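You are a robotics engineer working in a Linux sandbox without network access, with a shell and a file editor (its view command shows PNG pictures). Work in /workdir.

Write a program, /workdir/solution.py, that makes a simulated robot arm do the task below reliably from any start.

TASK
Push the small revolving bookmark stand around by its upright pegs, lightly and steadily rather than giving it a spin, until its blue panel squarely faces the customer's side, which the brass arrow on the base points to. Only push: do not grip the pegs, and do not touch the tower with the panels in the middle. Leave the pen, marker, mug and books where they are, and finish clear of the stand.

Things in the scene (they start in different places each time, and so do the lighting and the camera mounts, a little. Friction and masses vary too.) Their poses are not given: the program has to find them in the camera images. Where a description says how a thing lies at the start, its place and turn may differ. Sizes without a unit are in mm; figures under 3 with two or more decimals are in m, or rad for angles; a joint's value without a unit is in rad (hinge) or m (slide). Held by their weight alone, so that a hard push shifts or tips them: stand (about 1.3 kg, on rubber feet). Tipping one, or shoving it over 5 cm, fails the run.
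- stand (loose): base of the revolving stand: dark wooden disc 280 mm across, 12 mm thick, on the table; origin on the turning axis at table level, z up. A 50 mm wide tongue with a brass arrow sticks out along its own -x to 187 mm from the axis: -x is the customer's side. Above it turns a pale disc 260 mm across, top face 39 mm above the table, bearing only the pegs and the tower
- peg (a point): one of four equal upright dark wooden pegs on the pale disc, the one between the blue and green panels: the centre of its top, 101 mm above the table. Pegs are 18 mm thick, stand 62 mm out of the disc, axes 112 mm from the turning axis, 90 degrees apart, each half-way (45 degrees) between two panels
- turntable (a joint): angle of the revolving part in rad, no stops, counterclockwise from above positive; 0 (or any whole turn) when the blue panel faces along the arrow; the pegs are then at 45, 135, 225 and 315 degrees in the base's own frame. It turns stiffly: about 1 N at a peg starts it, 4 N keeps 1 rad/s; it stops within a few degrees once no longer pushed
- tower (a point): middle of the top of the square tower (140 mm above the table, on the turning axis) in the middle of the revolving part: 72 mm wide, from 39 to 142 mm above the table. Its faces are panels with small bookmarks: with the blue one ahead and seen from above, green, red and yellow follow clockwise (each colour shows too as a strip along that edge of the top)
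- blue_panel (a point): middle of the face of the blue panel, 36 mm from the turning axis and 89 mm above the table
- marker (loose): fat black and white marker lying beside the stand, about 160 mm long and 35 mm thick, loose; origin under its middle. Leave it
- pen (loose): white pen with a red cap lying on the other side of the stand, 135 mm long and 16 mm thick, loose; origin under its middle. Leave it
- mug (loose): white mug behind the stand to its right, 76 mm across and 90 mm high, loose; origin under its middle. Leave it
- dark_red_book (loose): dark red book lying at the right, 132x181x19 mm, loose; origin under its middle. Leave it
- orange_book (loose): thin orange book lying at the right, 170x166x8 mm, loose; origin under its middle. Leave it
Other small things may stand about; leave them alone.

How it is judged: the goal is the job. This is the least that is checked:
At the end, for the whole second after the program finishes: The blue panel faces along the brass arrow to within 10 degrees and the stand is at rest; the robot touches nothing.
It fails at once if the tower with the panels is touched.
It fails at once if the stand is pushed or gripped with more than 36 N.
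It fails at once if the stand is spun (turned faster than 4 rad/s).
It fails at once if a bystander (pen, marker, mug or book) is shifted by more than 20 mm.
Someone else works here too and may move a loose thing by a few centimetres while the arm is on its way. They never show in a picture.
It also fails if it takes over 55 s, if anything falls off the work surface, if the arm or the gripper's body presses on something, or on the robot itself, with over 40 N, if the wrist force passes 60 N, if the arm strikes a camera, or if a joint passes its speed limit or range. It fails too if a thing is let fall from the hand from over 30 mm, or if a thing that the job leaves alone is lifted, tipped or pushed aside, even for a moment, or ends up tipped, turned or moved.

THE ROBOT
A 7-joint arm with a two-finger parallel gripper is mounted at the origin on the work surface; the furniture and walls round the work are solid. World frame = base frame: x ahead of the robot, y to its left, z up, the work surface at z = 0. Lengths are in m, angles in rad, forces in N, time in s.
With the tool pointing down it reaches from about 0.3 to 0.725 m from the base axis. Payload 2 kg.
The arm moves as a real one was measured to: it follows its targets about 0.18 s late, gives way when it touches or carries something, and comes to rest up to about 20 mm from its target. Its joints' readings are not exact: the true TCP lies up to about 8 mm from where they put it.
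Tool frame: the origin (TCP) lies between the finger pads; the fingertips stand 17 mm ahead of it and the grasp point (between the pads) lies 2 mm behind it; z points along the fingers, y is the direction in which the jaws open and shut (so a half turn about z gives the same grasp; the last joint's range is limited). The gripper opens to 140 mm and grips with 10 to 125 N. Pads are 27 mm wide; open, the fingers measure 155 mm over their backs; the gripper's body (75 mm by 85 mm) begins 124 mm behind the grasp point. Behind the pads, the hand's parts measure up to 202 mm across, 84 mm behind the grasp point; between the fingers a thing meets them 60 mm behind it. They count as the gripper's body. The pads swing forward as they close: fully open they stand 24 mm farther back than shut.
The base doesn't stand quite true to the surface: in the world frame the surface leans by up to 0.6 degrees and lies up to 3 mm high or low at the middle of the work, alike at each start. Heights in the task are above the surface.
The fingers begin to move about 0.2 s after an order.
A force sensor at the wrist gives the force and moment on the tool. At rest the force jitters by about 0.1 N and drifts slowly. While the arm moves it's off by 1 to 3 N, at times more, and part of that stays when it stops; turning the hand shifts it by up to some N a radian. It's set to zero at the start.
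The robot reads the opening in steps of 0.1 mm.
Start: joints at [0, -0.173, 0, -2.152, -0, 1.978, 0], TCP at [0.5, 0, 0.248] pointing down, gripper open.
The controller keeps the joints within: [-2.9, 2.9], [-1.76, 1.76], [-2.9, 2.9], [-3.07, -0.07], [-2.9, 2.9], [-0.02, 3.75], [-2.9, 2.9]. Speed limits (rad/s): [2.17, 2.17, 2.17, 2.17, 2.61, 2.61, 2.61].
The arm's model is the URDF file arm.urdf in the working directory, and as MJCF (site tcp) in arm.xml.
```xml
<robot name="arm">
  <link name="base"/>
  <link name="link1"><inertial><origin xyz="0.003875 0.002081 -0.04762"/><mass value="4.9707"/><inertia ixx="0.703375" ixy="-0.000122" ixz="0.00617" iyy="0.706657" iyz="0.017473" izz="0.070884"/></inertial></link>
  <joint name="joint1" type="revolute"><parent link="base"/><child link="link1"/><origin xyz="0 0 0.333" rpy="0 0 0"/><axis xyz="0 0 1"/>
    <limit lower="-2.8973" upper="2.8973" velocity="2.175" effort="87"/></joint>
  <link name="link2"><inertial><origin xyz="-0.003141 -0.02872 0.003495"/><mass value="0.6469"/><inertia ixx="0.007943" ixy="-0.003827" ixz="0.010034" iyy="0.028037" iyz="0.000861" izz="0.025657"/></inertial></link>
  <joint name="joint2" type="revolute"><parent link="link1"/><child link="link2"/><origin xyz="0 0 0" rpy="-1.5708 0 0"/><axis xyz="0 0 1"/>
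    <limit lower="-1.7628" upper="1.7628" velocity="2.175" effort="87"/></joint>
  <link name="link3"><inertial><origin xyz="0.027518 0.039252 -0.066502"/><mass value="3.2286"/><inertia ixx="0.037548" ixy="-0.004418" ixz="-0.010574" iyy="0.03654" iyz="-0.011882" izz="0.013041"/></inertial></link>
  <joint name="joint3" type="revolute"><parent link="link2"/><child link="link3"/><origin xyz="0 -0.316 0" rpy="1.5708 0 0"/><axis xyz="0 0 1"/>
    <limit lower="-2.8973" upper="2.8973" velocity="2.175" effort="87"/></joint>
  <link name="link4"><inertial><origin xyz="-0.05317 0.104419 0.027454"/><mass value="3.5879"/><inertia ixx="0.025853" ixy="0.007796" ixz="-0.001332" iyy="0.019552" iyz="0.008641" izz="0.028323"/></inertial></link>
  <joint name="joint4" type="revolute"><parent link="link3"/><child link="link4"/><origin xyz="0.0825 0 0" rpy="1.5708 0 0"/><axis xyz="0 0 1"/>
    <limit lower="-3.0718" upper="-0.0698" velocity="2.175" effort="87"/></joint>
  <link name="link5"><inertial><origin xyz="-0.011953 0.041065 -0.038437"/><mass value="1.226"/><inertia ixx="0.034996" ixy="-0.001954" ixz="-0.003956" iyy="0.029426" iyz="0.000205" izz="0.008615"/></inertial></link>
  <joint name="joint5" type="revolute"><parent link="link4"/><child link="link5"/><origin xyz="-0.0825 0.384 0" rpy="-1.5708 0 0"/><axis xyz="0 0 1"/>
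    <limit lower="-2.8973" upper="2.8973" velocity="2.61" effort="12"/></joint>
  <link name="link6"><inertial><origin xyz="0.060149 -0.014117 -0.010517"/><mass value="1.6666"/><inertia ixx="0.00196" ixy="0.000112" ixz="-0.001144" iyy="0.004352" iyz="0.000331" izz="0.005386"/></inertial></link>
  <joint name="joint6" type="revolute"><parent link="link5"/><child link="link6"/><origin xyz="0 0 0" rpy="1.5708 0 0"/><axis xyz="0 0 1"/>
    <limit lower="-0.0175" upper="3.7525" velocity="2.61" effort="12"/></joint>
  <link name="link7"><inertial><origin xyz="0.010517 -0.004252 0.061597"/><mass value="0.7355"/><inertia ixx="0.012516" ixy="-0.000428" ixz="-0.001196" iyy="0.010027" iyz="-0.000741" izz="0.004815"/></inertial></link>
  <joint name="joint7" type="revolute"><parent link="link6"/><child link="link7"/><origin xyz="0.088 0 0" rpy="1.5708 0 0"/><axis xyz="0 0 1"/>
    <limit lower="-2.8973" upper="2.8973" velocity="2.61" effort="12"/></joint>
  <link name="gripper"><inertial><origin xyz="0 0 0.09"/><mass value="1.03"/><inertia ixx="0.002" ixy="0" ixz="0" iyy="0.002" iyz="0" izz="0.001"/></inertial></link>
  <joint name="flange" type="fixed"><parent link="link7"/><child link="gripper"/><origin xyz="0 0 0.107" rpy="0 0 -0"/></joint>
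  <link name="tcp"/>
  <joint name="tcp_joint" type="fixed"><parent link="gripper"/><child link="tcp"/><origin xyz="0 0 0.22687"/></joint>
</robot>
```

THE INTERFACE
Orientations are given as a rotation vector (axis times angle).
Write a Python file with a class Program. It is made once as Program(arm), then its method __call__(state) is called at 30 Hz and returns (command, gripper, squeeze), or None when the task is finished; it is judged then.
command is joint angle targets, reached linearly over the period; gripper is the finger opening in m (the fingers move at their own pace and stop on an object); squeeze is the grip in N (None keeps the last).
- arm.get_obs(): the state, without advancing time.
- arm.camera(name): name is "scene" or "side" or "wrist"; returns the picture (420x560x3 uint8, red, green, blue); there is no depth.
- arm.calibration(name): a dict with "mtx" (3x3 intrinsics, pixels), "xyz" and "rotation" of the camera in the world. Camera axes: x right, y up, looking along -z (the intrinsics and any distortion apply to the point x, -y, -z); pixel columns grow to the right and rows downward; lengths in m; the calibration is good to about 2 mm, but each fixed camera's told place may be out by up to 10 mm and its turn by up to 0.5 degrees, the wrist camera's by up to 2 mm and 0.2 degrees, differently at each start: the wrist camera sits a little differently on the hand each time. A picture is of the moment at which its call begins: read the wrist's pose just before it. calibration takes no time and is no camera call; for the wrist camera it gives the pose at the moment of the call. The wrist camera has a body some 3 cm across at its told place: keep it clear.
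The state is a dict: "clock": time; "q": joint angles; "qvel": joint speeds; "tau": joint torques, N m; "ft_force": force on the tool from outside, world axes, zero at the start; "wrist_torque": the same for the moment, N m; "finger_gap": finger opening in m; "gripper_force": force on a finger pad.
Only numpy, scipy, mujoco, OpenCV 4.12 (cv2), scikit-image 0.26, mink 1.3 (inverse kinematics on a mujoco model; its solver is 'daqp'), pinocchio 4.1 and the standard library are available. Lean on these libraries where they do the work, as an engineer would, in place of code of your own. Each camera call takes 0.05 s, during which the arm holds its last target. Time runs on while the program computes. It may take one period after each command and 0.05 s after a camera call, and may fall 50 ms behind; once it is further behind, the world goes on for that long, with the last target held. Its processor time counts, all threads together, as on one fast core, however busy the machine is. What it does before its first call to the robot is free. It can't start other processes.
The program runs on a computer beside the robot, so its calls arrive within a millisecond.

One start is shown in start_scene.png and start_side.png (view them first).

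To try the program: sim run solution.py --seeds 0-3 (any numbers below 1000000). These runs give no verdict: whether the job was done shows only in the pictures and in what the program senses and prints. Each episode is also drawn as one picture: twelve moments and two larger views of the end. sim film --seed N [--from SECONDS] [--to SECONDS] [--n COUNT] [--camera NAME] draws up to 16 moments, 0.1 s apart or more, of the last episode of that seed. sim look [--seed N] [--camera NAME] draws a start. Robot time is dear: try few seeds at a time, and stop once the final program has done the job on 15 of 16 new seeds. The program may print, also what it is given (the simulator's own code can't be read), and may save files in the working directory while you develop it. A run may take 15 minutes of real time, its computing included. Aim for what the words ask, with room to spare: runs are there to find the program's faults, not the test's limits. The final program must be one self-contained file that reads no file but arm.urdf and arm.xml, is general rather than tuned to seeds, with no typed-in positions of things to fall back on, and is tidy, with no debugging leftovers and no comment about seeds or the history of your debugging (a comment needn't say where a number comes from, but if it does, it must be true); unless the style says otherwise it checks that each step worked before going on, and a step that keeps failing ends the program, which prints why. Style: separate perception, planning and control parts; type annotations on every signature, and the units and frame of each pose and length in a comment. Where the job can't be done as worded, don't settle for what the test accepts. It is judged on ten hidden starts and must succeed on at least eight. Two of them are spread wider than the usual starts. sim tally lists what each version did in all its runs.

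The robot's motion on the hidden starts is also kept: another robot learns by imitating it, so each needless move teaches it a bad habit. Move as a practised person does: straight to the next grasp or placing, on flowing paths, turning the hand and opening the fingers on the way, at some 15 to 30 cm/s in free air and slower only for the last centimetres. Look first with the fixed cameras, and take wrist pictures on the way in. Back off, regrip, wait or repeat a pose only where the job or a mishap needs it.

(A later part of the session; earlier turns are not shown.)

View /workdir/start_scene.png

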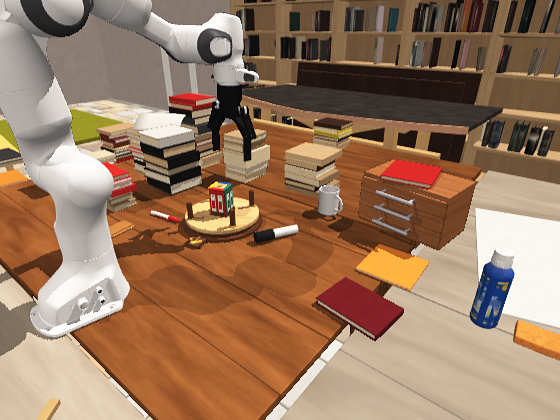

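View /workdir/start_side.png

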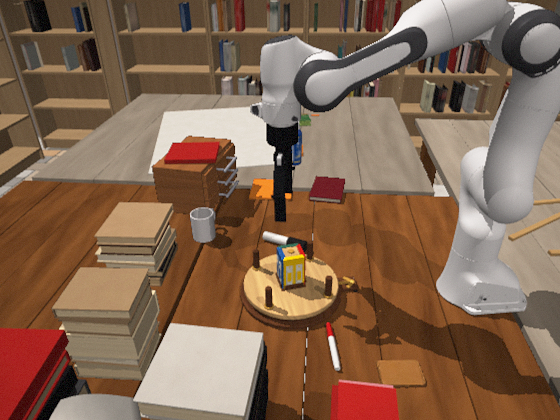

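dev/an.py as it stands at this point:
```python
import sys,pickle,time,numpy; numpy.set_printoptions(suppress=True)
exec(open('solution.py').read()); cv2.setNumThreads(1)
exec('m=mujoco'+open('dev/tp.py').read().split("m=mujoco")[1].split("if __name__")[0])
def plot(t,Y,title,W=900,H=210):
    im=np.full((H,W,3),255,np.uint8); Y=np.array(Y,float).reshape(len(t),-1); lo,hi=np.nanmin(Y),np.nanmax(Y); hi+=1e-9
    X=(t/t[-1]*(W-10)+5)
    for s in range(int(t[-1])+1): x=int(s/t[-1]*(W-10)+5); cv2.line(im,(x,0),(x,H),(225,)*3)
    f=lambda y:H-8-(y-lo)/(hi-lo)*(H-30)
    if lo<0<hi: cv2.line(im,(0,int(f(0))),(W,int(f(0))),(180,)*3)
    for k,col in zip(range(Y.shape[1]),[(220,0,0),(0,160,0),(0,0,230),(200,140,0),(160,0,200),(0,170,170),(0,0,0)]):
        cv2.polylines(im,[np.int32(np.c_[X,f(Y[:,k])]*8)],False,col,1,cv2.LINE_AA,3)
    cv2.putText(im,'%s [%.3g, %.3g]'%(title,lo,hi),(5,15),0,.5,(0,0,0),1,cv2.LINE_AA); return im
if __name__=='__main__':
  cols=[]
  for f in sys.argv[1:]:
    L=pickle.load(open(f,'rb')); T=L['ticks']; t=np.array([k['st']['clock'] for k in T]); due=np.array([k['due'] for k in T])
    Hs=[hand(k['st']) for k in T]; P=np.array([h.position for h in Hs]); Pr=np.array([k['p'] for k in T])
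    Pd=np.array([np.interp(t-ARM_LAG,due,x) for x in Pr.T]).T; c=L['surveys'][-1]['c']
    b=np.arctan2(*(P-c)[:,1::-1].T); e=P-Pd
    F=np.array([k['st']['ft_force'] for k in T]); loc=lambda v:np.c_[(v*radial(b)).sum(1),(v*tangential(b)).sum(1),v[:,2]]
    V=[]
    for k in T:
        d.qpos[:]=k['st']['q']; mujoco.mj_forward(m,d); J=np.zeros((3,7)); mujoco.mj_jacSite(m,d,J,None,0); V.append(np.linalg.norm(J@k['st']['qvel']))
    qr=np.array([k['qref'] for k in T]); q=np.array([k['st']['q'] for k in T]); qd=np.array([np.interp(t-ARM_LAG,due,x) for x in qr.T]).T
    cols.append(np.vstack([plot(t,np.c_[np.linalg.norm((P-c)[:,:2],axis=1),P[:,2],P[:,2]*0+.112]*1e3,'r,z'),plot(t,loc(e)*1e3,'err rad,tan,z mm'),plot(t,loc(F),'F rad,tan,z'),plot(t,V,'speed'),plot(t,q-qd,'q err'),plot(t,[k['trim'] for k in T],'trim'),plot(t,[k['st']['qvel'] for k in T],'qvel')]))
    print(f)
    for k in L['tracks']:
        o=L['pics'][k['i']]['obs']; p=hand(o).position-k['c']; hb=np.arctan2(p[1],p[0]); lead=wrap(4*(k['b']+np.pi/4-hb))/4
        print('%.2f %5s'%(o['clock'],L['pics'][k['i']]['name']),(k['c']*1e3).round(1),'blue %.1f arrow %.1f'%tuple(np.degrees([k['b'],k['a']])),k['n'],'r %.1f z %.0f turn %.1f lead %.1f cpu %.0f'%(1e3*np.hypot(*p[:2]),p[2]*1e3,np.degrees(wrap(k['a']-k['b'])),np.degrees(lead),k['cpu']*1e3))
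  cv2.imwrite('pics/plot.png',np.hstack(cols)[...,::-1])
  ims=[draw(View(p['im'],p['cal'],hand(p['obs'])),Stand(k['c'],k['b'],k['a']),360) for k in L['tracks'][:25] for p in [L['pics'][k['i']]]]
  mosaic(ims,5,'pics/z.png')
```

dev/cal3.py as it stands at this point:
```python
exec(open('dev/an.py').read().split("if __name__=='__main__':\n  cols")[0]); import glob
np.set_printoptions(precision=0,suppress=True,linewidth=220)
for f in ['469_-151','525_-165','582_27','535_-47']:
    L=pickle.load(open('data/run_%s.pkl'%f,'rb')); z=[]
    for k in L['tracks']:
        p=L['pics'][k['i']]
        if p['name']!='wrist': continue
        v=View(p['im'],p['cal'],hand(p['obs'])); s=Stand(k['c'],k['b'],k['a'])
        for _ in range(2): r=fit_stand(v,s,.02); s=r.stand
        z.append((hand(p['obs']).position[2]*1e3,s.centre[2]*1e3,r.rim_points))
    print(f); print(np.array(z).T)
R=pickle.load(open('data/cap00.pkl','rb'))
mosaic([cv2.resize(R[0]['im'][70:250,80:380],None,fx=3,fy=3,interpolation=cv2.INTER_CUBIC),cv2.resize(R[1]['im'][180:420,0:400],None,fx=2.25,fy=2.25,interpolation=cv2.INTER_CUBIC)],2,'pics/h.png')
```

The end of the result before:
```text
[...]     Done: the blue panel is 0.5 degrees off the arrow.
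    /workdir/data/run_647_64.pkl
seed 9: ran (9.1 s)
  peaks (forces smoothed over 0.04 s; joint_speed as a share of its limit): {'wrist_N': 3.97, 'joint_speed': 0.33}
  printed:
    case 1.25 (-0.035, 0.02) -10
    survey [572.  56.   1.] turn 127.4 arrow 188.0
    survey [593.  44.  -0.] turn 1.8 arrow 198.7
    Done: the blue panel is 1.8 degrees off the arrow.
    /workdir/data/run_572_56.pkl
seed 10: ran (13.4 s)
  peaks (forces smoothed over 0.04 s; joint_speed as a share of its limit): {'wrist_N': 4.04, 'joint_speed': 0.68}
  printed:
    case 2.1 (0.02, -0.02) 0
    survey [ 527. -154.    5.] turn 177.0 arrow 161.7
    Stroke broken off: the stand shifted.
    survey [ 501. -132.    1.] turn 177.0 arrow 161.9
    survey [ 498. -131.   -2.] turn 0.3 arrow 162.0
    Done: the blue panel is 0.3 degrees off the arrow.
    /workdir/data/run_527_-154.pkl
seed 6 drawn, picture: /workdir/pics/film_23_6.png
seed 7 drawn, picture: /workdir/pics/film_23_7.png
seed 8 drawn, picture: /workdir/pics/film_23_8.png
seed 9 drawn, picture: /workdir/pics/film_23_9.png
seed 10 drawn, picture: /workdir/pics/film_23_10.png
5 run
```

```bash
cd /workdir; python dev/an.py data/run_592_-48.pkl data/run_647_64.pkl >/dev/null; cat > dev/clear.py <<'E'
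exec(open('dev/an.py').read().split("if __name__=='__main__':\n  cols")[0])
for f in sys.argv[1:]:
    L=pickle.load(open(f,'rb')); W=[k for k in L['tracks'] if L['pics'][k['i']]['name']=='wrist']; low=[k for k in W if hand(L['pics'][k['i']]['obs']).position[2]<.11]
    c=np.median([k['c'] for k in low],0); best=1
    for k in L['ticks']:
        for H in hand_hulls(hand(k['st']))[:4]:
            P=(H[:,None,None]*np.linspace(0,1,6)[:,None]+H[None,:,None]*np.linspace(1,0,6)[:,None]).reshape(-1,3)-c
            best=min(best,np.hypot(np.maximum(np.hypot(P[:,0],P[:,1])-.053,0),np.maximum(P[:,2]-.146,0)).min())
    r=[np.hypot(*(hand(L['pics'][k['i']]['obs']).position-k['c'])[:2])*1e3 for k in low[1:]]; z=[(hand(L['pics'][k['i']]['obs']).position-k['c'])[2]*1e3 for k in low[1:]]
    drift=max(np.linalg.norm((k['c']-low[0]['c'])[:2]) for k in low)
    print(f,'tower clearance %.0f  r %.0f..%.0f z %.0f..%.0f min rim %d drift %.0f Fmax %.1f'%(best*1e3,min(r),max(r),min(z),max(z),min(k['n'][0] for k in W),drift*1e3,max(np.linalg.norm(k['st']['ft_force']) for k in L['ticks'])))
E
python dev/clear.py $(ls -t data/run*|head -9)
cat > dev/stress.py <<'E'
exec(open('dev/an.py').read().split("if __name__=='__main__':\n  cols")[0]); import glob
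rng=np.random.default_rng(0)
def spoil(im):
    x=im/255.; x=x**rng.uniform(.8,1.25)*rng.uniform(.5,1.35)*rng.uniform(.88,1.12,3)
    Y,X=np.mgrid[:420,:560]; x=x+rng.uniform(0,.2)*np.exp(-((X-rng.uniform(0,560))**2+(Y-rng.uniform(0,420))**2)/2/150**2)[...,None]
    x=cv2.GaussianBlur(x,(0,0),rng.uniform(.2,.9)); return np.clip(x*255+rng.normal(0,rng.uniform(1,5),x.shape),0,255).astype(np.uint8)
mk=lambda p,s=True:View(spoil(p['im']) if s else p['im'],p['cal'],hand(p['obs']))
bad=n=0; E=[]
sets=[(pickle.load(open(f,'rb'))[:3],False) for f in sorted(glob.glob('data/cap*'))]; runs=[pickle.load(open('data/run_%s.pkl'%f,'rb')) for f in ['469_-151','525_-165','582_27','535_-47']]
sets+=[(pickle.load(open(f,'rb'))['pics'][-3:],True) for f in sorted(glob.glob('data/run*'))]
for R,near in sets:
    V=[mk(p,False) for p in R]; ref=survey(V[:2],V[2],None)
    for i in range(4):
        V=[mk(p) for p in R]; n+=1
        try: s=survey(V[:2],V[2],ref.centre if near else None); e=(np.linalg.norm(s.centre-ref.centre)*1e3,abs(np.degrees(wrap(s.turn_left-ref.turn_left)))); E.append(e)
        except StepFailed as x: print('fail',near,x); bad+=1; continue
        if e[0]>5 or e[1]>2: print('off',near,np.round(e,1))
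print('survey',n,bad,np.max(E,0),np.mean(E,0))
E=[];lost=n=0
for L in runs:
    for k in L['tracks']:
        p=L['pics'][k['i']]; ref=track(mk(p,False),Stand(*k['exp']))
        for i in range(3):
            w=p['name']=='wrist'; a=rng.uniform(0,7); e=Stand(k['exp'][0]+radial(a)*rng.uniform(0,.06 if w else .02),k['exp'][1]+rng.normal(0,.1),k['exp'][2]+rng.normal(0,.1)); s=track(mk(p),e); n+=1
            if w:
                if not s.has_disc: lost+=1; print('lost',s.rim_points,ref.rim_points); continue
                x=np.linalg.norm((s.stand.centre-ref.stand.centre)[:2])*1e3
                if x>3: print('centre off',x,s.rim_points)
                if s.has_pegs and hand(p['obs']).position[2]>.105 and abs(s.stand.blue-ref.stand.blue)>.04: print('blue off',np.degrees(s.stand.blue-ref.stand.blue),s.peg_points,ref.peg_points)
                if s.has_arrow and abs(s.stand.arrow-ref.stand.arrow)>.04: print('arrow off',np.degrees(s.stand.arrow-ref.stand.arrow),s.arrow_points,ref.arrow_points)
            elif s.has_pegs and s.has_arrow:
                x=np.degrees(wrap(s.stand.turn_left-ref.stand.turn_left)); E.append(abs(x))
                if abs(x)>2: print('turn off',p['name'],x,s.peg_points,s.arrow_points)
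            else: print('nofix',p['name'],s.rim_points,s.peg_points,s.arrow_points)
print(n,lost,len(E),np.max(E))
E
OMP_NUM_THREADS=1 python dev/stress.py
```

View /workdir/pics/plot.png

```text
data/run_527_-154.pkl tower clearance 17  r 87..114 z 93..97 min rim 28 drift 31 Fmax 5.8
data/run_572_56.pkl tower clearance 44  r 111..122 z 95..102 min rim 14 drift 12 Fmax 6.8
data/run_647_64.pkl tower clearance 38  r 109..114 z 93..97 min rim 27 drift 4 Fmax 5.4
data/run_561_-99.pkl tower clearance 44  r 113..115 z 97..98 min rim 26 drift 5 Fmax 6.1
data/run_592_-48.pkl tower clearance 43  r 111..112 z 99..100 min rim 21 drift 6 Fmax 4.4
data/run_469_-151.pkl tower clearance 39  r 109..112 z 94..97 min rim 19 drift 9 Fmax 5.8
data/run_582_27.pkl tower clearance 38  r 108..114 z 94..97 min rim 27 drift 8 Fmax 6.0
data/run_535_-47.pkl tower clearance 43  r 113..115 z 95..97 min rim 27 drift 7 Fmax 4.9
data/run_525_-165.pkl tower clearance 44  r 114..115 z 95..97 min rim 20 drift 5 Fmax 5.1
fail True no camera shows the stand's disc, pegs and arrow together
survey 92 1 [4.58488678 1.21664179] [0.75084903 0.23523773]
nofix side 45 30 9
nofix side 59 40 13
nofix scene 39 12 12
nofix side 40 33 13
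nofix scene 40 29 10
nofix side 43 17 10
turn off side 2.8046350976284344 27 14
nofix side 43 30 13
nofix side 55 33 12
258 0 70 2.8046350976284344
```

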